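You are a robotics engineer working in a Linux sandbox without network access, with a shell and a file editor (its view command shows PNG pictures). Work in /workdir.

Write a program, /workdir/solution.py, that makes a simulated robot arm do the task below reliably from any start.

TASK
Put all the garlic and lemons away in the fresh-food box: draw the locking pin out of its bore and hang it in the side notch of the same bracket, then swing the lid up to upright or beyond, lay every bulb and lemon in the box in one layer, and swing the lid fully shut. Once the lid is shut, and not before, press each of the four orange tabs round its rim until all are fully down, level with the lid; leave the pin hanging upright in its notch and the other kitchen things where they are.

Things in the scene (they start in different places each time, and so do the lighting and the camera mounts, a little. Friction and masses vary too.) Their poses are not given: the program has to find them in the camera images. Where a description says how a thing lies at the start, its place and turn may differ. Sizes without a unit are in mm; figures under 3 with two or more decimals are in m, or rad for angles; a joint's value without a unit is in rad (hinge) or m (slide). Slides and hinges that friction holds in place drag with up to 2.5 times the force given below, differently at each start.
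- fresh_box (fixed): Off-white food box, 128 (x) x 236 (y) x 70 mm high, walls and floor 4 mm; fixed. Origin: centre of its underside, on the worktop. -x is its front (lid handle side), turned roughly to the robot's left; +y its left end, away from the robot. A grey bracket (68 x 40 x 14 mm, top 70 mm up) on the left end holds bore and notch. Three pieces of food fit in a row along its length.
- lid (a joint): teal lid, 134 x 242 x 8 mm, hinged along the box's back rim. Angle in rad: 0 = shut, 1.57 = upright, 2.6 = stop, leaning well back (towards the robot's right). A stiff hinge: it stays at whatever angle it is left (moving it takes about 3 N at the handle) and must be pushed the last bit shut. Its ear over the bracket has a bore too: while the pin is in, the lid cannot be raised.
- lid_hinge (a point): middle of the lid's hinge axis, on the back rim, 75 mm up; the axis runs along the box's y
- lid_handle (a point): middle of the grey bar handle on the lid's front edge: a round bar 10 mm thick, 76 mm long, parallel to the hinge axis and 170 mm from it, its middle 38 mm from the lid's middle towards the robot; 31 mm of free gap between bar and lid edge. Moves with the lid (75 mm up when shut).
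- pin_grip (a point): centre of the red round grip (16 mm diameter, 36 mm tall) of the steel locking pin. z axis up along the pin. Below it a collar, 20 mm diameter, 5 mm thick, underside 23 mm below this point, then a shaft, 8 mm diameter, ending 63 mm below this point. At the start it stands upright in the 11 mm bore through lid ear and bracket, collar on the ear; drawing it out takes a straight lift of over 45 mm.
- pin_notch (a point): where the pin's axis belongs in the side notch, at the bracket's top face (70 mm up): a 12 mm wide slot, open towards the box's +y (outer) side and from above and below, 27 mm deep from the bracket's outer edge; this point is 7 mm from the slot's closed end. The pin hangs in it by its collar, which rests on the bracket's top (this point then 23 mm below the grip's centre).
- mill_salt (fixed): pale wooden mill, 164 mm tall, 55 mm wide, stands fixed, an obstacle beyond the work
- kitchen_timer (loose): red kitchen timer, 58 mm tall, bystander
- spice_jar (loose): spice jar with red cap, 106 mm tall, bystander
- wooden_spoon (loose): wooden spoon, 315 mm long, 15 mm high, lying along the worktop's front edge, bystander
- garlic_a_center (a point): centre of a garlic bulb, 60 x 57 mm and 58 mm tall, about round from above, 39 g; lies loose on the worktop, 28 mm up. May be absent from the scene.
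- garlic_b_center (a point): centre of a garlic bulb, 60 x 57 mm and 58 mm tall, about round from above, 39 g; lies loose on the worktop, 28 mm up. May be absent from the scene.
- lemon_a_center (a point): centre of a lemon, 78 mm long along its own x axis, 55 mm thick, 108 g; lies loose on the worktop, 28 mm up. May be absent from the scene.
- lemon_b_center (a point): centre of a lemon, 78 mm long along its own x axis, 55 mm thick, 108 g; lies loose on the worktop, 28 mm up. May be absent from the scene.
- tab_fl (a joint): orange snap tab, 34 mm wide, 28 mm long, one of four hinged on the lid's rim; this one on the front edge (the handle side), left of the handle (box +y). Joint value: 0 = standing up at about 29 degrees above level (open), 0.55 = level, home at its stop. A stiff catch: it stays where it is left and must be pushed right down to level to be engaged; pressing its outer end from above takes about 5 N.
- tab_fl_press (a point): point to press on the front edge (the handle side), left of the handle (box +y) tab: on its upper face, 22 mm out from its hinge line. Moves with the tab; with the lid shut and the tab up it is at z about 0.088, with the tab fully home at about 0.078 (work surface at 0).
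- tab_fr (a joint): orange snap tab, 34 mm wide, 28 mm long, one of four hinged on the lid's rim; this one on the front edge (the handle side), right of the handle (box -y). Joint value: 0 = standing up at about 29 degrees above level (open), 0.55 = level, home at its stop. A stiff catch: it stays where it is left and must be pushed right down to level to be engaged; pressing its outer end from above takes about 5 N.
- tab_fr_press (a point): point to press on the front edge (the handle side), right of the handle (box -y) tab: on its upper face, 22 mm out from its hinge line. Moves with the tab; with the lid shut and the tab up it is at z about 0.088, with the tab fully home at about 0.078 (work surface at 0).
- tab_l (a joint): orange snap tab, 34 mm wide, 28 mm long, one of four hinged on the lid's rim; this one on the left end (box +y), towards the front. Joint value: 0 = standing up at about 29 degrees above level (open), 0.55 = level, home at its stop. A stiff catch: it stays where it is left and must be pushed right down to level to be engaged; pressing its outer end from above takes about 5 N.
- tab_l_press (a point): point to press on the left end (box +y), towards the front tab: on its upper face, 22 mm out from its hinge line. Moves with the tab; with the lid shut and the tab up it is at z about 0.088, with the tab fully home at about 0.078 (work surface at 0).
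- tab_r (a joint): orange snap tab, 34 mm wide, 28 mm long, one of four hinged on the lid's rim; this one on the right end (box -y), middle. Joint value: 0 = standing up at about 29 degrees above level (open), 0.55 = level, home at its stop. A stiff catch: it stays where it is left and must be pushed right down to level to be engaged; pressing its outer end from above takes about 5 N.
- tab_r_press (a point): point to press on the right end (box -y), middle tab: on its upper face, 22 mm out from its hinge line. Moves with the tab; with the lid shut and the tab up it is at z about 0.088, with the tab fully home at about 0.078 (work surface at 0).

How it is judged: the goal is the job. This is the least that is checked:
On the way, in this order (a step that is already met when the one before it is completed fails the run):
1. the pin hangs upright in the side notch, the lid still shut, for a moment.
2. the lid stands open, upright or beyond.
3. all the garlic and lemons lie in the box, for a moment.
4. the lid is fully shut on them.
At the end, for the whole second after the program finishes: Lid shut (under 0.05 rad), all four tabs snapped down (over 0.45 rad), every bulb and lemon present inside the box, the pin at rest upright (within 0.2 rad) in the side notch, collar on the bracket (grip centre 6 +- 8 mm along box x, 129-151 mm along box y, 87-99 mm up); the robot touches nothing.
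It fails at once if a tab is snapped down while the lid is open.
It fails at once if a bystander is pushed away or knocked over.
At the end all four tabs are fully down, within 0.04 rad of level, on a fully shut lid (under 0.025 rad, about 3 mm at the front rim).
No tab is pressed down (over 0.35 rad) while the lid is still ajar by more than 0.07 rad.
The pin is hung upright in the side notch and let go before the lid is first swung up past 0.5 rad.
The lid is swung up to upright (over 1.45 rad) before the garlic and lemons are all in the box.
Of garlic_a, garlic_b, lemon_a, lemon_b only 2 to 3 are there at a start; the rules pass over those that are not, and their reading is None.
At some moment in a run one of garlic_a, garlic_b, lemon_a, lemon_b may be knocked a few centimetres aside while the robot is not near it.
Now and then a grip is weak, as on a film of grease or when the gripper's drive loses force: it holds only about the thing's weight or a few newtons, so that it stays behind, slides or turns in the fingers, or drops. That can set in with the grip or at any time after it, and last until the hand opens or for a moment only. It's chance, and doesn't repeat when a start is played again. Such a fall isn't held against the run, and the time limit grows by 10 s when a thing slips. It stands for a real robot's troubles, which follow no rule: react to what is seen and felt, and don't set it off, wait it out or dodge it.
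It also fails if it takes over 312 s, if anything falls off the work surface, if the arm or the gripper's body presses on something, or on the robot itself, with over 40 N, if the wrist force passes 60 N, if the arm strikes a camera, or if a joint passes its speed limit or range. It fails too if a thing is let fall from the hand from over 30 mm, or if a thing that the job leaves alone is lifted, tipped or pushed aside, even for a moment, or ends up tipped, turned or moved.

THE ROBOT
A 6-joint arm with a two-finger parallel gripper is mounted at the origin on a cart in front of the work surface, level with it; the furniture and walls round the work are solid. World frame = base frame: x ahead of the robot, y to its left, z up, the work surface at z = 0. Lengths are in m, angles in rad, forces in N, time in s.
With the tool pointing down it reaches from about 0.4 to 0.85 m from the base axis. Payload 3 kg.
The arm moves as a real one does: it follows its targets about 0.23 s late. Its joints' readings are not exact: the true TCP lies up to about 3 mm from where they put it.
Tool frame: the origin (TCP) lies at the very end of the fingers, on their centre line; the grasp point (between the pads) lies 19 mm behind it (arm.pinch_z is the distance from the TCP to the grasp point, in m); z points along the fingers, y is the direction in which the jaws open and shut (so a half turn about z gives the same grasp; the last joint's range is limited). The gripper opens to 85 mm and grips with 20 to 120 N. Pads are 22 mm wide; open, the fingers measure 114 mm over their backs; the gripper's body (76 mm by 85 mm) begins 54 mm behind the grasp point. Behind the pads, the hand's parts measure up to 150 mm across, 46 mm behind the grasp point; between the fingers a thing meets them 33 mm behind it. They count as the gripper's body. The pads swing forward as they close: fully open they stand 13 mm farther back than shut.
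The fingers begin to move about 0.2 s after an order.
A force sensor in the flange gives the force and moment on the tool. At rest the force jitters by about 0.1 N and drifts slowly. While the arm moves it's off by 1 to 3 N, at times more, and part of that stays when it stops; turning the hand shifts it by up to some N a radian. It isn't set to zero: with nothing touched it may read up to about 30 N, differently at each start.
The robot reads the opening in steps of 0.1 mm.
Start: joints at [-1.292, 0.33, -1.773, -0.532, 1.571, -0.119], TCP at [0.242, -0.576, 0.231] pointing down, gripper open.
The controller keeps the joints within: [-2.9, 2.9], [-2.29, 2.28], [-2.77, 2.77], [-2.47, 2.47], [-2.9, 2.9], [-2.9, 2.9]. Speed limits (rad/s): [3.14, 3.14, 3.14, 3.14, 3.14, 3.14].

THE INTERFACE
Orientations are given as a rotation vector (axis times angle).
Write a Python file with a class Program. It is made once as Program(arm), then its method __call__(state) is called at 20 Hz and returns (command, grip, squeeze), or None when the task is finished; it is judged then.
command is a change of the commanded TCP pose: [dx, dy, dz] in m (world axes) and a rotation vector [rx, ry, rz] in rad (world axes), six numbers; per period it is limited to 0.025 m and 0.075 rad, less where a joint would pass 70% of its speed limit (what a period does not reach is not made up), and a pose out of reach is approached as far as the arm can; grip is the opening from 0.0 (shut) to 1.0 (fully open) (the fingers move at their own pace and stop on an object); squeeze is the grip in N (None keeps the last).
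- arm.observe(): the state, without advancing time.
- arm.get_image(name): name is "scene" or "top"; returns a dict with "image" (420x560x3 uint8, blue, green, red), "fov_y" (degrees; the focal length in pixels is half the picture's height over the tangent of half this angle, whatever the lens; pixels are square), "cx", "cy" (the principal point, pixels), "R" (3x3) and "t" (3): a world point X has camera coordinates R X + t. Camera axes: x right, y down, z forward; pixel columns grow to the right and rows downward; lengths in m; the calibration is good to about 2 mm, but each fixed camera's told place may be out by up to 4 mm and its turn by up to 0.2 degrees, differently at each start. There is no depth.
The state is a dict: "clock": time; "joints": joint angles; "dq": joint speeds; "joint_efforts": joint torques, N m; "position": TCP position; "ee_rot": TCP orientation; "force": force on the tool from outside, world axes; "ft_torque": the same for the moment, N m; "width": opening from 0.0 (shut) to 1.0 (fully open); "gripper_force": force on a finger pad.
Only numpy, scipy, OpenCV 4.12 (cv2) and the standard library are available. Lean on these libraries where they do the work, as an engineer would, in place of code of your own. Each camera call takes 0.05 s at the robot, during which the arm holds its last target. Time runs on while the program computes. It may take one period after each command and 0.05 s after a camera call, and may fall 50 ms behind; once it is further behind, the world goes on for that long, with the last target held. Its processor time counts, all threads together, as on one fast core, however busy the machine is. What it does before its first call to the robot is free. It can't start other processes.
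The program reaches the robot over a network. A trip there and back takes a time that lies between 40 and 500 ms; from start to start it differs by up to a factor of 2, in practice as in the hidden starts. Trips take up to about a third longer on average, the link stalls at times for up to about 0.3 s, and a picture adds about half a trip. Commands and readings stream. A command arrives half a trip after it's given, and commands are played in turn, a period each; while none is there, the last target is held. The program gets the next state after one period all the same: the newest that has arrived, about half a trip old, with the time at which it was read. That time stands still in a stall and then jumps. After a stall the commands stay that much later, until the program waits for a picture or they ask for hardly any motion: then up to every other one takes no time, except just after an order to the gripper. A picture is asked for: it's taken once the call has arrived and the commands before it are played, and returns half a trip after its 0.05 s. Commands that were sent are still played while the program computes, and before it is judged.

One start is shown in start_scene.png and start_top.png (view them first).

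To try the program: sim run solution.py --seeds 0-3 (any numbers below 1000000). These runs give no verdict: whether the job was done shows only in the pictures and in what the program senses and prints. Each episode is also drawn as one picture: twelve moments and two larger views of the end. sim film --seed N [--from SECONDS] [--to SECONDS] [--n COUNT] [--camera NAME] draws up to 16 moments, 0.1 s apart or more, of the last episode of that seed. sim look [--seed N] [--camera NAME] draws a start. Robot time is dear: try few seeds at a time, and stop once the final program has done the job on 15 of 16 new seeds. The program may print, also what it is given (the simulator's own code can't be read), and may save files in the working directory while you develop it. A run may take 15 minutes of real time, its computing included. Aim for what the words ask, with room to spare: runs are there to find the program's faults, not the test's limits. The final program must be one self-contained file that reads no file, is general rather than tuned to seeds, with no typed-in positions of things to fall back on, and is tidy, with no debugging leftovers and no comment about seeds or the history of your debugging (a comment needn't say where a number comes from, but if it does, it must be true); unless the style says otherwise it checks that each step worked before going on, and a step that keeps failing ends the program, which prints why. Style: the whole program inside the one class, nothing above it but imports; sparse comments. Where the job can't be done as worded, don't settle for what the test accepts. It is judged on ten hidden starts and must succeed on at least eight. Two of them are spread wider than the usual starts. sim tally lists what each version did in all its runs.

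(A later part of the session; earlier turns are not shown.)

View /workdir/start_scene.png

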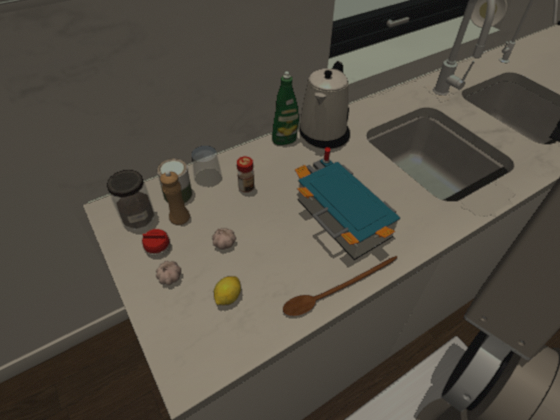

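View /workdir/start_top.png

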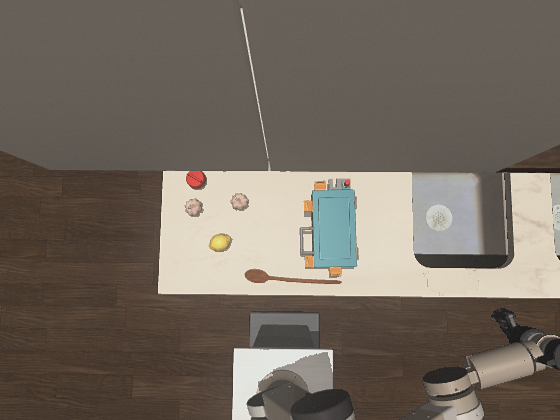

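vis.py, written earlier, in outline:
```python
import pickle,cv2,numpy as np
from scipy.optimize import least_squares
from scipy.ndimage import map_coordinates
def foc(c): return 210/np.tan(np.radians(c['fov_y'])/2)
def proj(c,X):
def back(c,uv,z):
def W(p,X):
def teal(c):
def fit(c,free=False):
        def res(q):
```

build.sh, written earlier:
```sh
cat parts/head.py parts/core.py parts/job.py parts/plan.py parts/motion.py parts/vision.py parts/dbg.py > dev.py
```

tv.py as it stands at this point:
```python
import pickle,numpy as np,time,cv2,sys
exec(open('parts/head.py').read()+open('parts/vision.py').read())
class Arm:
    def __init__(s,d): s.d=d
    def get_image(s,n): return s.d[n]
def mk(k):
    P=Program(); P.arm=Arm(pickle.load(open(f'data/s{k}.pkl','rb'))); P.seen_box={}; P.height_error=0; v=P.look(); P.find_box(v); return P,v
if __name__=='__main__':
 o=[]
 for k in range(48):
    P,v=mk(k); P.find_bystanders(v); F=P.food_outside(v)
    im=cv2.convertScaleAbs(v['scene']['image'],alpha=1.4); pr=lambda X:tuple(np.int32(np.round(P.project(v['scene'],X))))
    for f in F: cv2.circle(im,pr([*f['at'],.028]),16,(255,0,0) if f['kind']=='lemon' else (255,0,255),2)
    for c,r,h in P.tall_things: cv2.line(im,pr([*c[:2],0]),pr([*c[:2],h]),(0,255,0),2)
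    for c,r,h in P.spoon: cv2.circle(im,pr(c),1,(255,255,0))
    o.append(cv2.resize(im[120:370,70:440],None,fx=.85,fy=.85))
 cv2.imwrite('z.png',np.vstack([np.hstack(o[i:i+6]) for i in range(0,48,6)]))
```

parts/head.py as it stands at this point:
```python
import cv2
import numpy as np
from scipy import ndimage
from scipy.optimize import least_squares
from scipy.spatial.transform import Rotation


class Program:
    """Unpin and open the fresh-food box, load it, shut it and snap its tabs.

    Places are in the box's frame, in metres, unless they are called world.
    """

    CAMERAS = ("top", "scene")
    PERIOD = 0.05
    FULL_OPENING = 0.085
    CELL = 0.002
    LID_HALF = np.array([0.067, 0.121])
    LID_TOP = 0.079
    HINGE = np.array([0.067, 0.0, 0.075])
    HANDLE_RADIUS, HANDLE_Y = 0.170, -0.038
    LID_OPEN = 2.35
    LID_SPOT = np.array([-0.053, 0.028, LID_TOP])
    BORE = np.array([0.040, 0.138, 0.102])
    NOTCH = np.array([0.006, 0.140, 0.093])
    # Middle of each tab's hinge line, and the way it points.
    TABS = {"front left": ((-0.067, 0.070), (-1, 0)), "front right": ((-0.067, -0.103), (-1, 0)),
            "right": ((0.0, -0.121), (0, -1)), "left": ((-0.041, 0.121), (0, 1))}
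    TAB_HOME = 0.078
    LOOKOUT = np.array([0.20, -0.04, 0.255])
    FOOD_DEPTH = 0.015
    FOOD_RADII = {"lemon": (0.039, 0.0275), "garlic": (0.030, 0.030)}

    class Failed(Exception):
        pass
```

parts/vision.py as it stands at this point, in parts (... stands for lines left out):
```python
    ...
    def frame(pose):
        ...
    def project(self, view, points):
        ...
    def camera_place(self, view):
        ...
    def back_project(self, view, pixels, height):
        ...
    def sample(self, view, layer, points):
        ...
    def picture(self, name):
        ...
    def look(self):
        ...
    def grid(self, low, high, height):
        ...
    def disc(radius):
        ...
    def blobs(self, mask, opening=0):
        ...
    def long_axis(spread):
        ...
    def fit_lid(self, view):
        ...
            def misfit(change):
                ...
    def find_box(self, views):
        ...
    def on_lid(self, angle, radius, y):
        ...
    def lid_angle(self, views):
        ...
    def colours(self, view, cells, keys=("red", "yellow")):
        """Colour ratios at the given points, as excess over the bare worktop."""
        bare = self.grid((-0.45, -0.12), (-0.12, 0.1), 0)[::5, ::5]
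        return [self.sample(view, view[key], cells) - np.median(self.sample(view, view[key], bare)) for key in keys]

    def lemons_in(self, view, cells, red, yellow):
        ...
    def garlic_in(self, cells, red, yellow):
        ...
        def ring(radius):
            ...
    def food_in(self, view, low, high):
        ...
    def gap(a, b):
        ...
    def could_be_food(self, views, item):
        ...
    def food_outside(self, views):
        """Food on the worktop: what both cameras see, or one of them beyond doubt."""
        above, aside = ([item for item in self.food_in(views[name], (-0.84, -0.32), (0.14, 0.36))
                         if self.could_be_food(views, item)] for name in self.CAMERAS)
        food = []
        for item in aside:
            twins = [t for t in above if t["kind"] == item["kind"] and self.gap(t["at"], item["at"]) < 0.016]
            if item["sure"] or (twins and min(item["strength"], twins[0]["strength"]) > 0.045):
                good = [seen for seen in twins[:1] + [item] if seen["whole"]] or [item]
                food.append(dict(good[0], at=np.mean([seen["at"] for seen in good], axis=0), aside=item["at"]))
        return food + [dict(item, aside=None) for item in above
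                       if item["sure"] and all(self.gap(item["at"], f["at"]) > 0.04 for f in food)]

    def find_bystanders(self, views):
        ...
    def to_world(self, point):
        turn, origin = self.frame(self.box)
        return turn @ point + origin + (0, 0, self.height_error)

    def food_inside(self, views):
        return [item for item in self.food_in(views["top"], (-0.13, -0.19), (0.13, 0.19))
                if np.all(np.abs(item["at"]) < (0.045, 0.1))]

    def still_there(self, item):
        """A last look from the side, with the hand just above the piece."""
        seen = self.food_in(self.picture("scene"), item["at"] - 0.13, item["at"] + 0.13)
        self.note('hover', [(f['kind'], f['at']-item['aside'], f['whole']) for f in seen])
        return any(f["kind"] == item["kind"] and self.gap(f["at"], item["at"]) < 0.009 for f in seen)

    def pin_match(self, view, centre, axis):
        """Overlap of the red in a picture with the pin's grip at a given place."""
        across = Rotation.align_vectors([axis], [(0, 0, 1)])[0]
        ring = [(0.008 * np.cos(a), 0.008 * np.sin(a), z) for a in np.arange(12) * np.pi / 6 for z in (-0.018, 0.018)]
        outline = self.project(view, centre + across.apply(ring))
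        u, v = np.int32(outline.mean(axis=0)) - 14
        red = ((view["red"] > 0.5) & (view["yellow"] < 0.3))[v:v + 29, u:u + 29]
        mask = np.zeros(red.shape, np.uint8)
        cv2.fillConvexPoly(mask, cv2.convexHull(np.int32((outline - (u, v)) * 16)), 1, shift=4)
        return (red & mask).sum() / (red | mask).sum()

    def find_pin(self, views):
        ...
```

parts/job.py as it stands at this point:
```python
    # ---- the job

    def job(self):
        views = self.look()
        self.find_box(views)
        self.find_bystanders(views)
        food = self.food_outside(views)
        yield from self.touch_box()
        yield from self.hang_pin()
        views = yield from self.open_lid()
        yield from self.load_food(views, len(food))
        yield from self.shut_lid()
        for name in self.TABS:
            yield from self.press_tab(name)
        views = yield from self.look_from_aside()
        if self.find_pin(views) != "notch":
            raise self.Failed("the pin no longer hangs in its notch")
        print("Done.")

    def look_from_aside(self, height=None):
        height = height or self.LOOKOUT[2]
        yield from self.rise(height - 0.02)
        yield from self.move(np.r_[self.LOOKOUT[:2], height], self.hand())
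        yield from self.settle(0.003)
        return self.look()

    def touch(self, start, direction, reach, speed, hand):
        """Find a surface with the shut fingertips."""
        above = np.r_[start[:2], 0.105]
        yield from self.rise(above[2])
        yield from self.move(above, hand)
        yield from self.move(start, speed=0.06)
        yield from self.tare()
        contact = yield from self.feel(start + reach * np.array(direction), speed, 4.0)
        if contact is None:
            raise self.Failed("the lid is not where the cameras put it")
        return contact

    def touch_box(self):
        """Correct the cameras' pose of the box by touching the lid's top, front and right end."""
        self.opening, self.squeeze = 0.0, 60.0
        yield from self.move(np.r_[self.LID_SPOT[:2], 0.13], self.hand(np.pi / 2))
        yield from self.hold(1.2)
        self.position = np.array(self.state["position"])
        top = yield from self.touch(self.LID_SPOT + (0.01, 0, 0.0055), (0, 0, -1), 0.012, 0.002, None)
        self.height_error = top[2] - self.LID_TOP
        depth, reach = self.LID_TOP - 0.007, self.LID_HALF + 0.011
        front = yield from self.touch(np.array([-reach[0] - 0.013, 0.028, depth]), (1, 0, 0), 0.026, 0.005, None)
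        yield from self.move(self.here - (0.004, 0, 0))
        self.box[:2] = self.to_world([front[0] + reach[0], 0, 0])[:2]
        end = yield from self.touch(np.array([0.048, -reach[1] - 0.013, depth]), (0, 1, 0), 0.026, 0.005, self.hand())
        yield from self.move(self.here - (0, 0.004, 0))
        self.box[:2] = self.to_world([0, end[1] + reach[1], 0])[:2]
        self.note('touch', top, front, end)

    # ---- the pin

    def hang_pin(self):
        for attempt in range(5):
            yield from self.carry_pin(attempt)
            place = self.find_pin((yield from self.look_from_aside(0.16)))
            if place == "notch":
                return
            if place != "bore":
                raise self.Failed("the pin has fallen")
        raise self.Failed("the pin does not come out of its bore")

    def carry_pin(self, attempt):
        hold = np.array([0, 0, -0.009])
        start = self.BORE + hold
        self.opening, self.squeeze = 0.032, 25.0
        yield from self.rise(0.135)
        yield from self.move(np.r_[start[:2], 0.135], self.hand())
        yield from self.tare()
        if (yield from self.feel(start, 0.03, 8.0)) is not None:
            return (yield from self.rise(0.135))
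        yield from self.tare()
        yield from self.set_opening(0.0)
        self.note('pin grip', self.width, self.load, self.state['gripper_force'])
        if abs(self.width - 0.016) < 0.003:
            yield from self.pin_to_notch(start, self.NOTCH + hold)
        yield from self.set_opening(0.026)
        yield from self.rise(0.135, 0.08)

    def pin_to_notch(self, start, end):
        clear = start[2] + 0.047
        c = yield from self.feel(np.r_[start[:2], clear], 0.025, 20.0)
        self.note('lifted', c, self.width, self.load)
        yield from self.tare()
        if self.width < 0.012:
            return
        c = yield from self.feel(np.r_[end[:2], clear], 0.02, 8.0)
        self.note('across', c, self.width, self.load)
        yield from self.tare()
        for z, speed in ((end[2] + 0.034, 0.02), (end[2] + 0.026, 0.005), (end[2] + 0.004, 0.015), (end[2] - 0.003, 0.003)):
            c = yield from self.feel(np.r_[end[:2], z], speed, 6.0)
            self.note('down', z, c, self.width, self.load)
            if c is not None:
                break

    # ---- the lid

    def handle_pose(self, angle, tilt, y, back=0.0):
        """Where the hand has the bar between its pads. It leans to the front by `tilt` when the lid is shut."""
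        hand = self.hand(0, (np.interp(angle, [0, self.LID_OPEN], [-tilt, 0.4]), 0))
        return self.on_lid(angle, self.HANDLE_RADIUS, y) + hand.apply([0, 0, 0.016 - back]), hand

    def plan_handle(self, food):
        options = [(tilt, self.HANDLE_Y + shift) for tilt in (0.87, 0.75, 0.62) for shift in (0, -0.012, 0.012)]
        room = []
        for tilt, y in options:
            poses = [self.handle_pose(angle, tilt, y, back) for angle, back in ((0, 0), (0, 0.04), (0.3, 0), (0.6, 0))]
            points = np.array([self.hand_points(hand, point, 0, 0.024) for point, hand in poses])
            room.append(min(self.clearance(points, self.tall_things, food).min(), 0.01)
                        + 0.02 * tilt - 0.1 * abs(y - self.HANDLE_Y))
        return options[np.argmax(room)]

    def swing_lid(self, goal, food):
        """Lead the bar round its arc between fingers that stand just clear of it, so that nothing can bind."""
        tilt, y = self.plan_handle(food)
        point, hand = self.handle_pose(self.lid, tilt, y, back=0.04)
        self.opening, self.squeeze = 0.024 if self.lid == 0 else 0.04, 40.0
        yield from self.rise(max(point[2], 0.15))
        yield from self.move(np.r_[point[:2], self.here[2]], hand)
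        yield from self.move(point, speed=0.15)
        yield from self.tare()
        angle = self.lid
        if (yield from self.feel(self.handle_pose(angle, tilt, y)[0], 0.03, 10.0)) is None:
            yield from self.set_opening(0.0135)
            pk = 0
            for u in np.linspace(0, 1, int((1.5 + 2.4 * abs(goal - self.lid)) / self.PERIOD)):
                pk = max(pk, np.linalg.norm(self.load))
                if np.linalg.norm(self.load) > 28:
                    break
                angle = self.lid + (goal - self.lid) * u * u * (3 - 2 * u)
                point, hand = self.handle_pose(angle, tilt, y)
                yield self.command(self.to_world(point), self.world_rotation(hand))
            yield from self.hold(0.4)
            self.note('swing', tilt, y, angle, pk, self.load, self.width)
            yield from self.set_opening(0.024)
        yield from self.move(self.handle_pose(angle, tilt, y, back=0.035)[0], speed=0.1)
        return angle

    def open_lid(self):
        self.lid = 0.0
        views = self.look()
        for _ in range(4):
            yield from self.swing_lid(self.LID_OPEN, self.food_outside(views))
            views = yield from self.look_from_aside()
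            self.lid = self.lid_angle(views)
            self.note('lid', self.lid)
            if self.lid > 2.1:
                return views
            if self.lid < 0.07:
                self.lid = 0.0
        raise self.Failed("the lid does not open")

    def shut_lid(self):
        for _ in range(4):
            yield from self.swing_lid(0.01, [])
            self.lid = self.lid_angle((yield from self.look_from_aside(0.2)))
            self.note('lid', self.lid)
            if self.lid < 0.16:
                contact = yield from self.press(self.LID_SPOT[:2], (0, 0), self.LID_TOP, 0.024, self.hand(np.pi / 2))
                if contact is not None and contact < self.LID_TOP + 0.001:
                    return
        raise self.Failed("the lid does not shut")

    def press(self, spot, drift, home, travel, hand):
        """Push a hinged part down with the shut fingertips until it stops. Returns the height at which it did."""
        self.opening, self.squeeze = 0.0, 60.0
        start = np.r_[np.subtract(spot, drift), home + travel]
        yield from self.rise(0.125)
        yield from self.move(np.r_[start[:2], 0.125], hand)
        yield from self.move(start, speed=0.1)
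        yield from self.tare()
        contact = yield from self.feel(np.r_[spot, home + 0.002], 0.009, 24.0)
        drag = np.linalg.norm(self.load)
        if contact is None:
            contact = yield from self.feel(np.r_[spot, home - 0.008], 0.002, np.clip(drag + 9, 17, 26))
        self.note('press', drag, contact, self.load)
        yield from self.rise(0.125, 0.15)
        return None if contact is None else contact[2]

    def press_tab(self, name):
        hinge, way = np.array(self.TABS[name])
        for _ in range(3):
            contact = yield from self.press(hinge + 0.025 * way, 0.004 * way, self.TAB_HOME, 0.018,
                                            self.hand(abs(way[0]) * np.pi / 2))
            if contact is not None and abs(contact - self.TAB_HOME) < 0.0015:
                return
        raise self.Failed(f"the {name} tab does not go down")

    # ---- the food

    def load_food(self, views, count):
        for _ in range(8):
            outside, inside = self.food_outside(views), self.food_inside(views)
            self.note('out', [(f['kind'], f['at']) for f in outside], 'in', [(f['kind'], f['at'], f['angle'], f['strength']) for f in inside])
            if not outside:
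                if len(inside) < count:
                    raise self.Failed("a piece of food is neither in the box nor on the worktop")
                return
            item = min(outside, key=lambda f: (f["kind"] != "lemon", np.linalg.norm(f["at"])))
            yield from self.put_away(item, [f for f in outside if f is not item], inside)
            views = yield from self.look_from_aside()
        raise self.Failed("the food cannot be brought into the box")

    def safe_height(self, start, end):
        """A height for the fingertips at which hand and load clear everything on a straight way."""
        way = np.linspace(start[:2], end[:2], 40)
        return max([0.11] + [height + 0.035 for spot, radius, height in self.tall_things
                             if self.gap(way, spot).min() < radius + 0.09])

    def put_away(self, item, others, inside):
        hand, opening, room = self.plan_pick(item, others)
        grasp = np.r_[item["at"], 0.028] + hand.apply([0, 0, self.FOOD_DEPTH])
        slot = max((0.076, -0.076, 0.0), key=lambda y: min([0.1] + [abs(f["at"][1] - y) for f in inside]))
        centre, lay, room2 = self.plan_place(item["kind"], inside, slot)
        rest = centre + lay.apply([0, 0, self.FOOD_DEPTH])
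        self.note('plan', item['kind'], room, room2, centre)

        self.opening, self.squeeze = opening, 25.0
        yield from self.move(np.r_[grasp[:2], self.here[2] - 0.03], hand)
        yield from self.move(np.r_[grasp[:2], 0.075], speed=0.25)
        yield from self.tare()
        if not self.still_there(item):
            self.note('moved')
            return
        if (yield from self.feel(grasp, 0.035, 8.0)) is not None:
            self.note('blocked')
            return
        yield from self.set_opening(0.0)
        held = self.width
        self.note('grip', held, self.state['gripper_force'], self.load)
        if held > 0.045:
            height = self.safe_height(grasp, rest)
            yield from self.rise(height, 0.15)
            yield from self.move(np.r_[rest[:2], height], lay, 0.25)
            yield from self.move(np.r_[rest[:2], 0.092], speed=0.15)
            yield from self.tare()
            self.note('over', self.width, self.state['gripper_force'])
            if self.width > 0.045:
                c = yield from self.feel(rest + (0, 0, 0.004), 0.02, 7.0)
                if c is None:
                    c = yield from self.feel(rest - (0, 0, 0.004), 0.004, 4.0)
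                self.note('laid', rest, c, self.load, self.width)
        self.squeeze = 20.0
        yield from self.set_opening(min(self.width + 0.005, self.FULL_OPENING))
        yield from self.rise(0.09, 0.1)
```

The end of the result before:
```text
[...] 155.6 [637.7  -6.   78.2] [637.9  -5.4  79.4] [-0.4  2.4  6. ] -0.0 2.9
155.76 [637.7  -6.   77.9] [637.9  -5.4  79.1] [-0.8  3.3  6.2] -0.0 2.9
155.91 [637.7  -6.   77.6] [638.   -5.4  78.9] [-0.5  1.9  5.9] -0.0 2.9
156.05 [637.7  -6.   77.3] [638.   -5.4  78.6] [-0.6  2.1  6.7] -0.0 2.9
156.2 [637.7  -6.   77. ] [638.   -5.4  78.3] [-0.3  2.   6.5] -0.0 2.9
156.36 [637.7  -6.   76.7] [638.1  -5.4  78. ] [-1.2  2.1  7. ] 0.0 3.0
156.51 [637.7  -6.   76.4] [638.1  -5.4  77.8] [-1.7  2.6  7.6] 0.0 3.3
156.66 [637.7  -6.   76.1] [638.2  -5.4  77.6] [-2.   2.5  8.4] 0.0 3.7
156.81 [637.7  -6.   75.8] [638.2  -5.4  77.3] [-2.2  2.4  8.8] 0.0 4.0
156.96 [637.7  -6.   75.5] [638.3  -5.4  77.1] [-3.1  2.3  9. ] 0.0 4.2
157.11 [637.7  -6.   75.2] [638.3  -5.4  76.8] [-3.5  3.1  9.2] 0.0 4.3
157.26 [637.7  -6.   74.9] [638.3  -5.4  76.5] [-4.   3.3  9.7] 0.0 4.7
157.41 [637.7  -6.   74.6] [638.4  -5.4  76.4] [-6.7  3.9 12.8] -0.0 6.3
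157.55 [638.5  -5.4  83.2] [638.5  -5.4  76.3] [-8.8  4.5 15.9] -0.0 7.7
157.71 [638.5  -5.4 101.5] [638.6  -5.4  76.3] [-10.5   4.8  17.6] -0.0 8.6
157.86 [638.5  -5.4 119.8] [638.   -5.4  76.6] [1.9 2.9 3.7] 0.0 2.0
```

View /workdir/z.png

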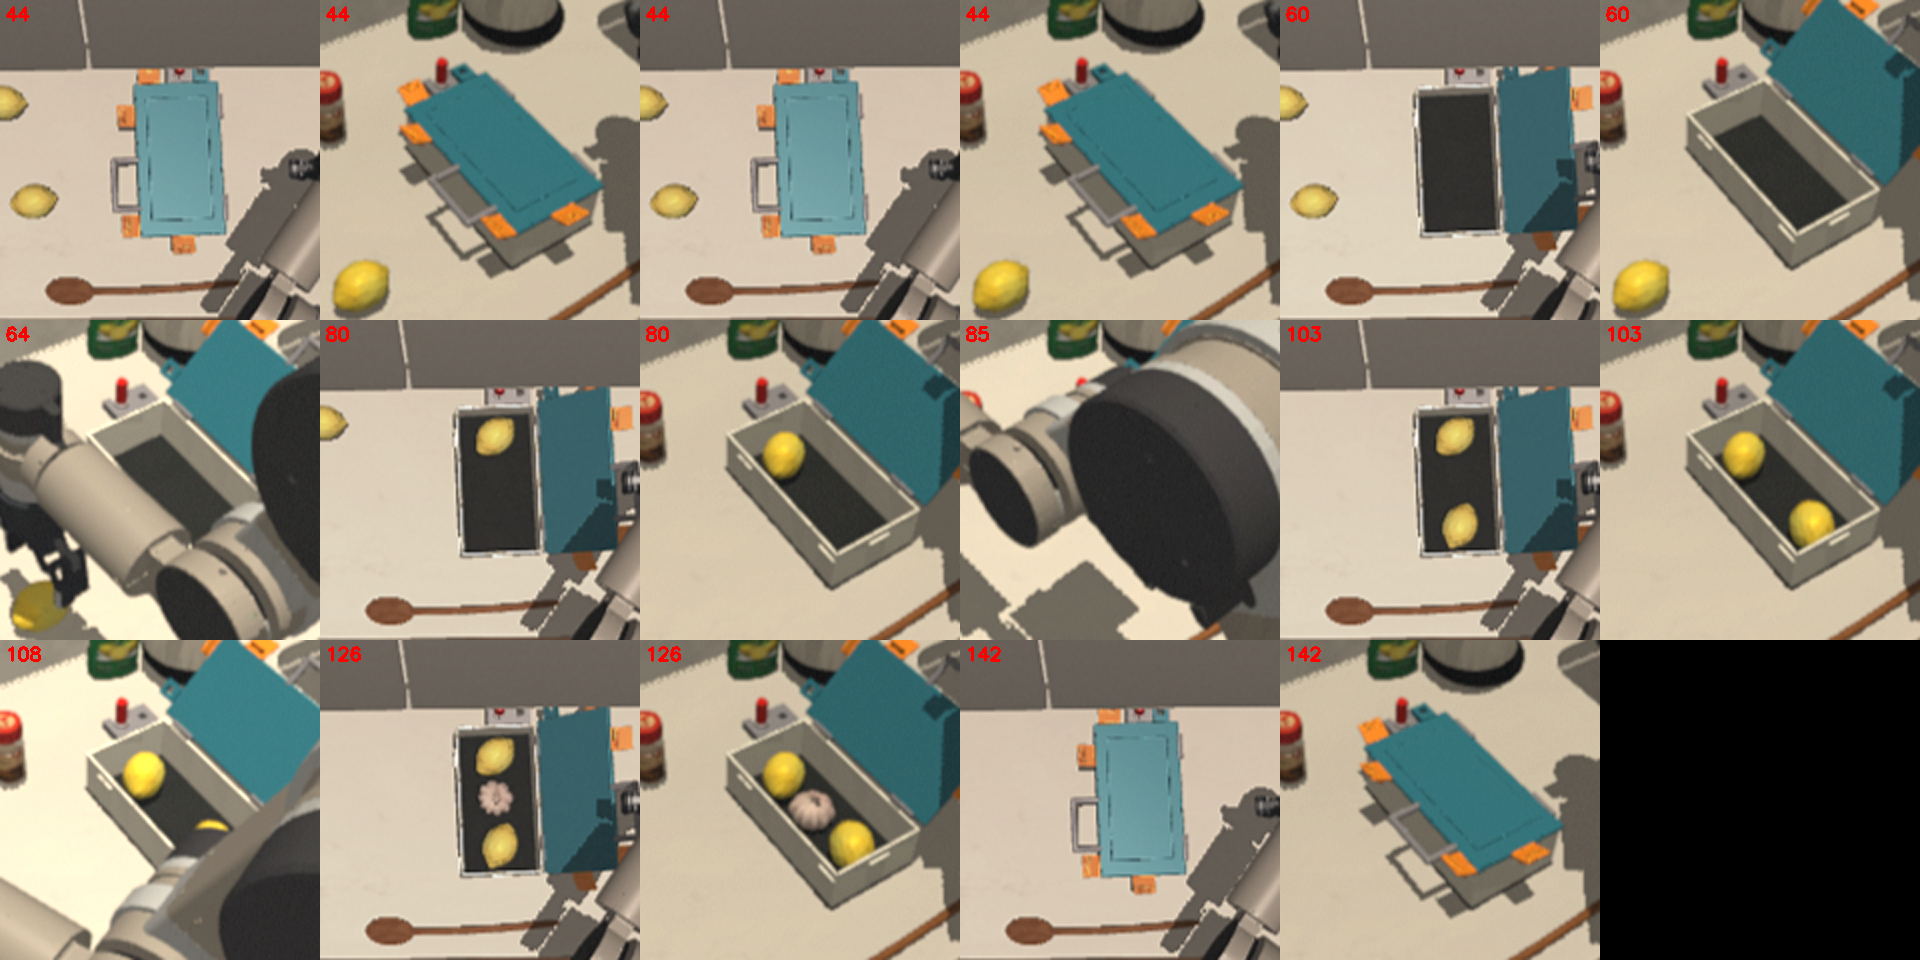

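```bash
cd /workdir; python3 - <<'E'
import re
def sub(fn,a,b):
    s=open(fn).read(); assert a in s,(fn,a); open(fn,'w').write(s.replace(a,b))
sub('parts/head.py','TAB_HOME = 0.078','TAB_HOME = 0.0766')
s=open('parts/vision.py').read()
s=s[:s.index('    def pin_match')]+'''    def pin_patch(self, view):
        """Pixels of the pin's red grip: the largest red patch round the box that is not a bystander's."""
        for blob in self.blobs((view["red"] > 0.36) & (view["yellow"] < 0.3 * view["red"])):
            pixels = np.column_stack(blob[::-1])
            middle = pixels.mean(axis=0)
            others = [self.project(view, [np.r_[spot[:2], z] for z in (0.5 * height, 0.9 * height)])
                      for spot, _, height in self.tall_things[1:]]
            if (12 < len(pixels) < 220 and self.gap(self.back_project(view, middle, 0.05), self.NOTCH) < 0.3
                    and all(self.gap(spots, middle).min() > 14 for spots in others)):
                return pixels

    def find_pin(self, views):
        """Where the pin stands upright, "bore" or "notch", or None."""
        view = views["scene"]
        pixels = self.pin_patch(view)
        if pixels is None:
            return None
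        for name, centre in (("bore", self.BORE), ("notch", self.NOTCH)):
            upright = np.subtract(*self.project(view, [centre + (0, 0, 0.01), centre]))
            tilt = np.sin(self.long_axis(np.cov(pixels.T)) - np.arctan2(upright[1], upright[0]))
            off = self.back_project(view, pixels.mean(axis=0), centre[2]) - centre
            self.note(name, off, tilt, len(pixels))
            if abs(tilt) < 0.25 and abs(off[0]) < 0.008 and abs(off[1]) < 0.012:
                return name
'''
s=s.replace('''        return [self.sample(view, view[key], cells) - np.median(self.sample(view, view[key], bare)) for key in keys]''',
'''        levels = view.setdefault("bare", {})
        for key in set(keys) - set(levels):
            levels[key] = np.median(self.sample(view, view[key], bare))
        return [self.sample(view, view[key], cells) - levels[key] for key in keys]''')
a=s.index("    def still_there");b=s.index("    def pin_patch")
s=s[:a]+'''    def still_there(self, item, views):
        """A last look from the side, with the hand just above the piece."""
        view = dict(self.picture("scene"), bare=views["scene"]["bare"])
        seen = self.food_in(view, item["at"] - 0.13, item["at"] + 0.13)
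        self.note('hover', [(f['kind'], f['at']-item['at'], f['whole']) for f in seen])
        return any(f["kind"] == item["kind"] and self.gap(f["at"], item["at"]) < 0.009 for f in seen)

'''+s[b:]
s=s.replace(', aside=item["at"]))','))').replace("[dict(item, aside=None) for item in above","[item for item in above")
open('parts/vision.py','w').write(s)
J='parts/job.py'
sub(J,'''        yield from self.move(np.r_[grasp[:2], 0.075], speed=0.25)
        yield from self.tare()
        if not self.still_there(item):
            self.note('moved')
            return
''','''        yield from self.move(np.r_[grasp[:2], 0.12], speed=0.25)
        yield from self.settle(0.005)
        seen_twice = self.doubted is not None and self.gap(self.doubted, item["at"]) < 0.004
        if not seen_twice and not self.still_there(item, views):
            self.doubted = item["at"]
            return
        yield from self.move(np.r_[grasp[:2], 0.066], speed=0.15)
        yield from self.tare()
''')
sub(J,"def put_away(self, item, others, inside)","def put_away(self, item, others, inside, views)")
sub(J,"if f is not item], inside)","if f is not item], inside, views)")
sub(J,"def load_food(self, views, count):\n","def load_food(self, views, count):\n        self.doubted = None\n")
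sub(J,"rest + (0, 0, 0.004), 0.02","rest + (0, 0, 0.006), 0.02")
sub(J,"self.TAB_HOME, 0.018,","self.TAB_HOME, 0.019,")
E
sh build.sh; time sim run dev.py --seeds 18,21,4,8
```

```text
seed 18: ran (182.01 s, 1.27 s of it while the program computed)
  peaks (forces smoothed over 0.04 s; joint_speed as a share of its limit): {'wrist_N': 24.88, 'joint_speed': 0.49}
  printed:
    log 6
    23.8 touch (-43.0m 28.1m 78.6m) (-72.9m 28.0m 72.0m) (48.0m -130.2m 71.9m)
    29.1 pin grip 15.0m (0.65 -330.0m 2.19) 24.65
    31.4 lifted None 15.0m (391.6m 129.4m -1.85)
    33.9 across None 15.0m (-364.8m -79.1m 0.85)
    36.2 down 118.0m None 15.0m (-0.61 0.63 -340.8m)
    38.0 down 110.0m None 15.0m (-0.80 -216.5m -0.41)
    39.8 down 88.0m None 15.0m (-95.2m 379.4m 0.60)
    41.6 down 81.0m (6.0m 140.2m 83.9m) 15.0m (-0.90 -4.15 8.47)
    45.3 bore (-36.8m -6.8m -0.0m) 42.3m 60
    45.3 notch (1.7m -0.0m -0.0m) 13.3m 60
    58.8 swing 0.87 -26.0m 2.35 10.85 (-3.97 -0.56 -193.6m) 13.6m
    61.6 lid 2.34
    61.6 out [[lemon (-156.5m -58.7m)] [garlic (-340.8m -12.3m)] [garlic (-229.7m 0.9m)]] in []
    61.6 plan lemon 17.4m 7.3m (-0.0m 68.0m 32.0m)
    65.2 hover [[lemon (0.2m 0.2m) True] [garlic (-73.6m 58.7m) True]]
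    69.4 grip 52.8m 24.23 (0.69 -5.64 10.96)
    72.7 over 52.7m 26.40
    77.5 laid (-0.0m 71.6m 17.4m) (0.1m 71.8m 21.4m) (1.88 -1.09 6.06) 52.7m
    82.1 out [[garlic (-340.8m -12.2m)] [garlic (-229.7m 0.9m)]] in [[lemon (0.8m 73.9m) 0.73 0.52]]
    82.1 plan garlic 30.8m 9.7m (-3.0m -64.0m 32.0m)
    86.1 hover [[garlic (-109.3m -13.8m) True] [garlic (-1.0m -1.6m) True]]
    90.0 grip 54.0m 24.39 (1.56 -4.63 9.79)
    93.3 over 53.8m 26.42
    98.0 laid (-3.0m -67.6m 17.4m) (-3.0m -67.5m 21.8m) (-0.46 -2.65 6.88) 53.8m
    102.6 out [[garlic (-340.7m -12.4m)]] in [[lemon (0.7m 74.0m) 0.74 0.52] [garlic (-3.2m -67.1m) 0.0m 81.0m]]
    102.6 plan garlic 78.6m 5.5m (-3.0m 4.0m 32.0m)
    106.9 hover [[garlic (-0.9m -1.5m) True]]
    110.8 grip 55.5m 25.22 (1.62 -2.71 7.50)
    115.0 over 55.4m 26.59
    120.7 laid (-3.0m 4.0m 17.0m) (-2.9m 4.1m 17.3m) (-0.80 -3.50 6.41) 55.4m
    125.3 out [] in [[lemon (0.7m 73.9m) 0.73 0.52] [garlic (-4.2m 6.2m) 0.0m 80.8m] [garlic (-3.1m -66.8m) 0.0m 80.1m]]
    137.2 swing 0.87 -38.0m 10.0m 7.24 (1.60 -261.3m 3.90) 13.6m
    141.2 lid 20.0m
    149.1 press 3.38 (-53.1m 28.3m 78.9m) (-2.48 -11.27 16.67)
    155.3 press 4.51 (-92.1m 70.4m 76.7m) (-3.23 -7.54 16.25)
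    162.7 press 10.46 (-92.3m -102.1m 76.3m) (-5.37 -8.08 19.82)
    170.6 press 8.68 (0.3m -145.5m 76.2m) (-234.4m -7.39 16.23)
    176.9 press 8.10 (-40.8m 143.9m 77.0m) (-0.70 -6.43 16.98)
    180.3 bore (-36.8m -6.6m -0.0m) 41.9m 59
    180.3 notch (1.7m 0.2m -0.0m) 12.9m 59
    Done.
seed 21: ran (192.46 s, 1.12 s of it while the program computed)
  peaks (forces smoothed over 0.04 s; joint_speed as a share of its limit): {'wrist_N': 27.37, 'joint_speed': 0.48}
  printed:
    log 5
    23.2 touch (-43.0m 28.1m 78.6m) (-73.7m 28.1m 72.3m) (48.1m -134.8m 71.9m)
    28.5 pin grip 15.0m (0.65 215.1m 2.89) 24.65
    30.8 lifted None 15.0m (-0.51 1.19 -1.16)
    33.1 across None 15.0m (1.08 -0.66 0.91)
    34.9 down 118.0m None 15.0m (-0.80 52.6m 0.57)
    36.8 down 110.0m None 15.0m (-0.99 -118.3m 1.63)
    38.6 down 88.0m None 15.0m (-0.59 0.44 0.78)
    40.5 down 81.0m (6.0m 140.2m 84.0m) 15.0m (-2.60 -3.60 8.95)
    44.2 bore (-38.1m -3.4m -0.0m) -66.8m 57
    44.2 notch (2.1m 3.1m -0.0m) -41.4m 57
    58.0 swing 0.87 -38.0m 2.35 10.54 (-3.53 -232.0m 1.91) 13.6m
    61.0 lid 2.34
    61.0 out [[lemon (-0.54 -80.3m)] [garlic (-0.50 10.2m)] [garlic (-368.5m 79.4m)]] in []
    61.0 plan lemon 17.1m 7.3m (-0.0m 68.0m 32.0m)
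    66.2 hover [[lemon (0.9m -0.8m) True] [garlic (32.2m 86.0m) False]]
    70.3 grip 52.8m 24.76 (2.80 -2.91 7.63)
    75.7 over 52.7m 26.48
    80.8 laid (-0.0m 71.6m 17.4m) (0.2m 71.9m 20.9m) (1.92 198.4m 4.79) 52.7m
    85.5 out [[garlic (-0.50 10.2m)] [garlic (-368.4m 79.5m)]] in [[lemon (2.5m 74.9m) 0.66 0.55]]
    85.5 plan garlic 46.4m 9.7m (-3.0m -64.0m 32.0m)
    90.3 hover [[garlic (-0.7m -0.4m) True]]
    94.5 grip 51.4m 24.48 (0.93 -3.40 7.50)
    100.5 over 51.3m 25.67
    105.2 laid (-3.0m -67.6m 17.4m) (-3.1m -67.5m 21.7m) (-0.82 -2.85 6.99) 51.3m
    109.8 out [[garlic (-0.50 10.2m)]] in [[lemon (2.4m 74.7m) 0.68 0.55] [garlic (-4.5m -64.9m) 0.0m 76.2m]]
    109.8 plan garlic 34.0m 3.5m (-0.0m 0.0m 32.0m)
    115.0 hover [[garlic (-0.5m -0.8m) True]]
    119.1 grip 52.7m 23.99 (2.30 -3.29 8.60)
    124.2 over 52.6m 25.45
    129.8 laid (-0.0m 0.0m 17.0m) (0.1m 0.1m 17.3m) (-0.99 -2.73 6.86) 52.6m
    134.4 out [] in [[lemon (2.5m 74.9m) 0.67 0.55] [garlic (-4.4m -65.0m) 0.0m 72.7m] [garlic (2.9m 3.2m) 0.0m 68.8m]]
    146.6 swing 0.87 -38.0m 10.0m 6.19 (2.42 -0.47 226.8m) 13.5m
    150.7 lid 20.0m
    158.8 press 2.47 (-52.8m 28.4m 78.8m) (-3.44 -11.48 17.94)
    165.5 press 7.89 (-93.0m 70.9m 76.7m) (-4.94 -10.98 16.49)
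    172.9 press 5.75 (-89.9m -102.5m 76.5m) (-5.98 -5.58 17.54)
    180.9 press 6.64 (0.2m -145.9m 76.3m) (-2.31 -11.24 16.52)
    187.3 press 8.80 (-41.3m 144.3m 76.9m) (-0.62 -7.53 18.33)
    190.7 bore (-38.1m -3.4m -0.0m) -66.8m 57
    190.7 notch (2.1m 3.1m -0.0m) -41.4m 57
    Done.
seed 4: ran (162.34 s, 1.05 s of it while the program computed)
  peaks (forces smoothed over 0.04 s; joint_speed as a share of its limit): {'wrist_N': 27.77, 'joint_speed': 0.49}
  printed:
    log 8
    23.9 touch (-43.0m 28.1m 78.6m) (-75.1m 27.9m 72.0m) (48.1m -128.7m 71.9m)
    29.2 pin grip 15.0m (45.7m -0.50 2.89) 24.65
    31.6 lifted None 15.0m (-396.9m -0.54 -1.63)
    34.1 across None 15.0m (-0.42 0.44 0.41)
    35.8 down 118.0m None 15.0m (-0.97 -281.0m 118.0m)
    37.8 down 110.0m None 15.0m (-374.0m -46.5m -0.46)
    39.7 down 88.0m None 15.0m (-264.3m 25.3m 379.4m)
    41.7 down 81.0m (6.2m 140.2m 84.0m) 15.0m (137.7m -4.13 8.41)
    45.4 bore (-37.3m -6.2m -0.0m) 45.0m 50
    45.4 notch (0.8m 0.6m -0.0m) 14.8m 50
    58.9 swing 0.87 -38.0m 2.35 7.92 (1.26 -0.54 -1.13) 13.5m
    61.7 lid 2.34
    61.7 out [[lemon (-291.5m -13.2m)] [garlic (-184.0m -154.9m)]] in []
    61.7 plan lemon 21.6m 7.3m (-0.0m 68.0m 32.0m)
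    65.9 hover [[lemon (-1.1m -1.2m) True] [garlic (-8.6m 63.9m) False] [garlic (45.0m -38.8m) False] [garlic (105.0m 99.3m) True]]
    69.8 grip 52.8m 24.87 (4.01 -1.91 8.52)
    73.5 over 52.7m 26.39
    78.7 laid (-0.0m 71.6m 17.4m) (0.1m 71.8m 21.1m) (2.70 -2.07 5.51) 52.7m
    83.4 out [[garlic (-184.1m -154.9m)]] in [[lemon (-0.7m 74.4m) 0.82 0.59]]
    83.4 plan garlic 23.7m 9.7m (-3.0m -64.0m 32.0m)
    87.3 hover [[garlic (-0.9m -2.0m) True] [garlic (-0.7m 55.5m) False] [garlic (55.3m -98.0m) True] [garlic (104.1m -108.6m) True] [garlic (111.0m 101.8m) True]]
    91.3 grip 54.0m 23.74 (-251.9m -7.90 13.17)
    94.6 over 53.8m 26.40
    99.1 laid (-3.0m -67.6m 17.4m) (-3.0m -67.5m 22.4m) (0.79 -3.83 6.60) 53.8m
    103.8 out [] in [[lemon (-0.6m 74.5m) 0.81 0.59] [garlic (-5.0m -67.1m) 0.0m 61.5m] [garlic (37.8m 33.4m) 0.0m 30.5m]]
    115.8 swing 0.87 -38.0m 10.0m 4.86 (-2.01 -0.50 3.04) 13.5m
    119.8 lid 60.0m
    127.9 press 1.45 (-53.1m 28.3m 78.9m) (288.6m -12.46 16.33)
    135.1 press 10.03 (-92.9m 70.9m 76.7m) (-1.85 -12.84 17.51)
    142.1 press 10.42 (-92.8m -102.4m 76.3m) (-3.41 -8.80 18.95)
    150.3 press 11.61 (-0.1m -145.6m 76.2m) (372.8m -11.17 20.39)
    157.3 press 10.21 (-41.0m 144.6m 76.8m) (1.28 -6.12 19.87)
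    160.6 bore (-37.3m -6.2m -0.0m) 45.0m 50
    160.6 notch (0.8m 0.6m -0.0m) 14.8m 50
    Done.
seed 8: ran (164.52 s, 0.95 s of it while the program computed)
  peaks (forces smoothed over 0.04 s; joint_speed as a share of its limit): {'wrist_N': 25.09, 'joint_speed': 0.47}
  printed:
    log 7
    22.8 touch (-43.0m 28.1m 78.6m) (-76.3m 28.0m 72.0m) (48.0m -134.2m 71.9m)
    28.1 pin grip 15.0m (-0.70 -0.58 3.64) 24.61
    30.4 lifted None 15.0m (388.0m 0.45 -1.33)
    32.7 across None 15.0m (0.53 -1.50 55.8m)
    34.4 down 118.0m None 15.0m (-0.99 0.40 1.00)
    36.2 down 110.0m None 15.0m (-1.38 0.73 0.57)
    38.1 down 88.0m None 15.0m (-0.94 1.02 0.91)
    40.0 down 81.0m (6.2m 140.3m 83.9m) 15.0m (-4.58 -5.49 11.88)
    43.6 bore (-39.2m -4.0m -0.0m) -42.1m 54
    43.6 notch (2.8m 1.4m -0.0m) -21.5m 54
    57.1 swing 0.87 -38.0m 2.35 14.36 (1.75 -344.4m -1.43) 13.6m
    60.1 lid 2.34
    60.1 out [[lemon (-0.63 23.7m)] [garlic (-0.42 159.1m)]] in []
    60.1 plan lemon 78.6m 7.3m (-0.0m 68.0m 32.0m)
    65.8 hover [[lemon (-2.0m -2.2m) True] [garlic (-105.8m -107.1m) True] [garlic (-101.9m -2.5m) True] [garlic (-8.3m -109.0m) False]]
    69.7 grip 52.9m 23.37 (5.76 -7.92 14.66)
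    75.5 over 52.7m 26.53
    80.6 laid (-0.0m 71.6m 17.4m) (0.2m 71.9m 20.8m) (1.31 229.9m 5.02) 52.7m
    85.3 out [[garlic (-0.42 159.1m)]] in [[lemon (3.0m 75.3m) 0.69 0.58]]
    85.3 plan garlic 50.7m 9.7m (-3.0m -64.0m 32.0m)
    90.1 hover [[garlic (-1.8m -2.1m) True] [garlic (43.1m -99.8m) False]]
    94.2 grip 54.6m 25.17 (1.65 -2.53 7.05)
    99.0 over 54.4m 26.46
    103.6 laid (-3.0m -67.6m 17.4m) (-2.9m -67.5m 22.0m) (-0.76 -4.12 6.99) 54.4m
    108.1 out [] in [[lemon (3.1m 75.4m) 0.69 0.58] [garlic (-5.4m -67.2m) 0.0m 95.8m]]
    120.3 swing 0.87 -38.0m 10.0m 7.42 (-2.28 282.8m 5.66) 13.6m
    124.4 lid 40.0m
    132.2 press 5.24 (-53.0m 28.2m 78.9m) (-6.66 -10.09 17.45)
    138.3 press 5.59 (-92.3m 70.5m 76.7m) (-8.04 -6.03 16.49)
    145.6 press 10.14 (-89.6m -103.2m 76.4m) (-9.26 -2.51 18.74)
    153.2 press 5.29 (0.4m -146.1m 76.3m) (-2.65 -11.08 16.42)
    159.5 press 10.20 (-41.8m 144.7m 76.8m) (-0.79 -5.65 20.53)
    162.9 bore (-38.9m -4.0m -0.0m) -56.0m 53
    162.9 notch (3.1m 1.5m -0.0m) -35.5m 53
    Done.
seed 4 drawn, picture: /workdir/pics/film_60_4.png
seed 8 drawn, picture: /workdir/pics/film_60_8.png
seed 18 drawn, picture: /workdir/pics/film_60_18.png
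seed 21 drawn, picture: /workdir/pics/film_60_21.png
4 run

real	2m44.474s
user	0m0.024s
sys	0m0.003s
```

View /workdir/pics/film_60_18.png

```bash
cd /workdir; python3 - <<'E'
from vis import *
im=pickle.load(open('data/ex1.pkl','rb'))
for k,uv in ((3,(302,153)),(2,(222,177))):
    c,st=im[k]; 
    print(st['position'],[(h,proj(c['scene'],st['position']+[0,0,h]).round()) for h in (.26,.28,.30,.32)],uv)
E
```

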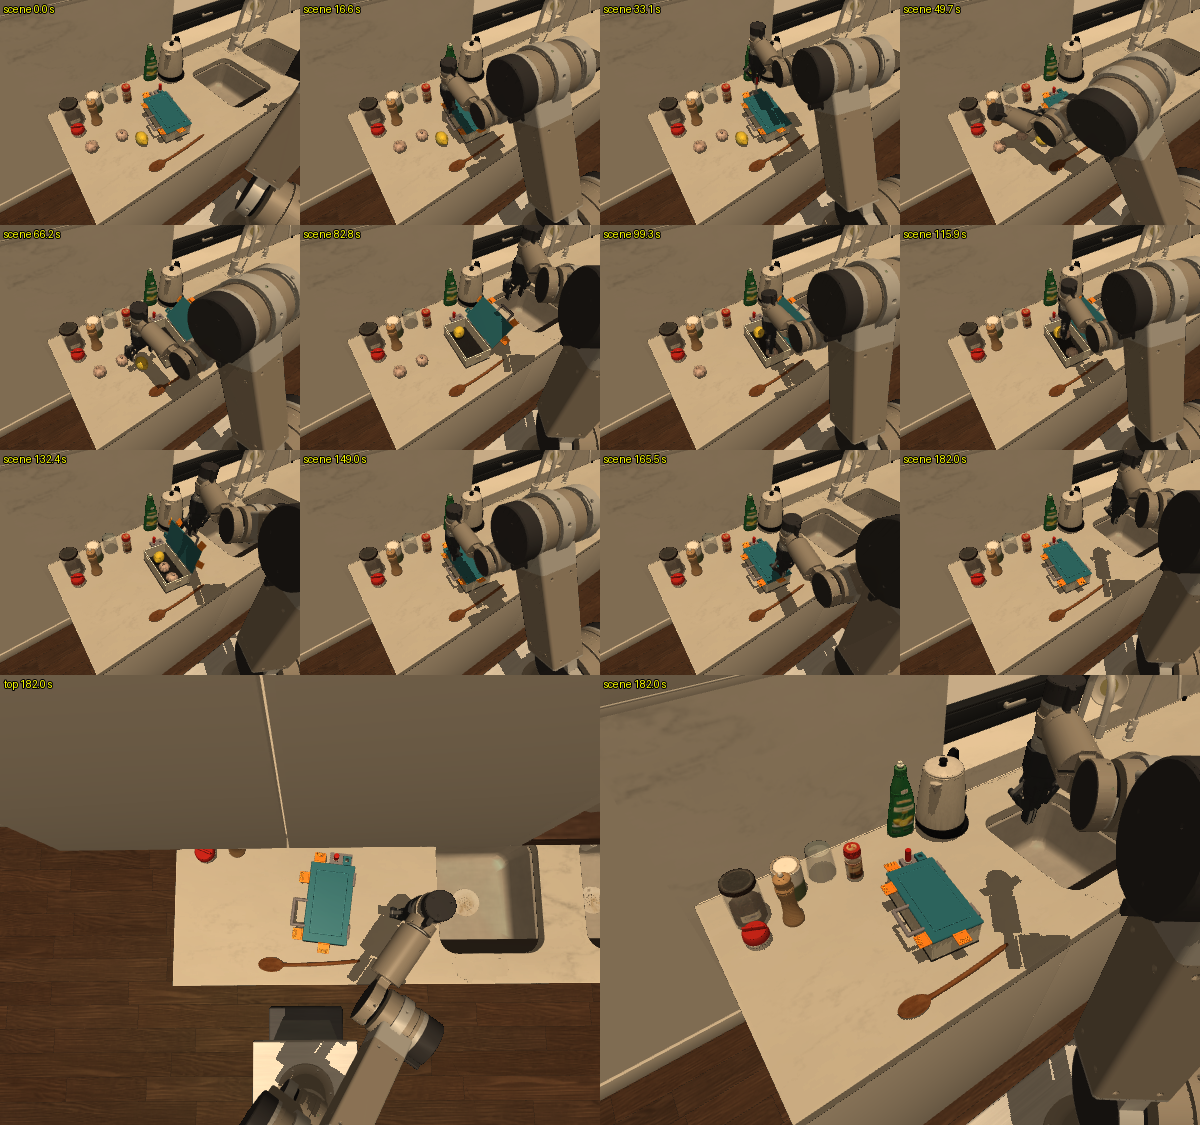

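```text
[0.45007197 0.04965219 0.10057466] [(0.26, array([303., 167.])), (0.28, array([304., 158.])), (0.3, array([305., 148.])), (0.32, array([305., 139.]))] (302, 153)
[0.45007169 0.19976662 0.12056838] [(0.26, array([224., 190.])), (0.28, array([222., 181.])), (0.3, array([221., 171.])), (0.32, array([220., 160.]))] (222, 177)
```

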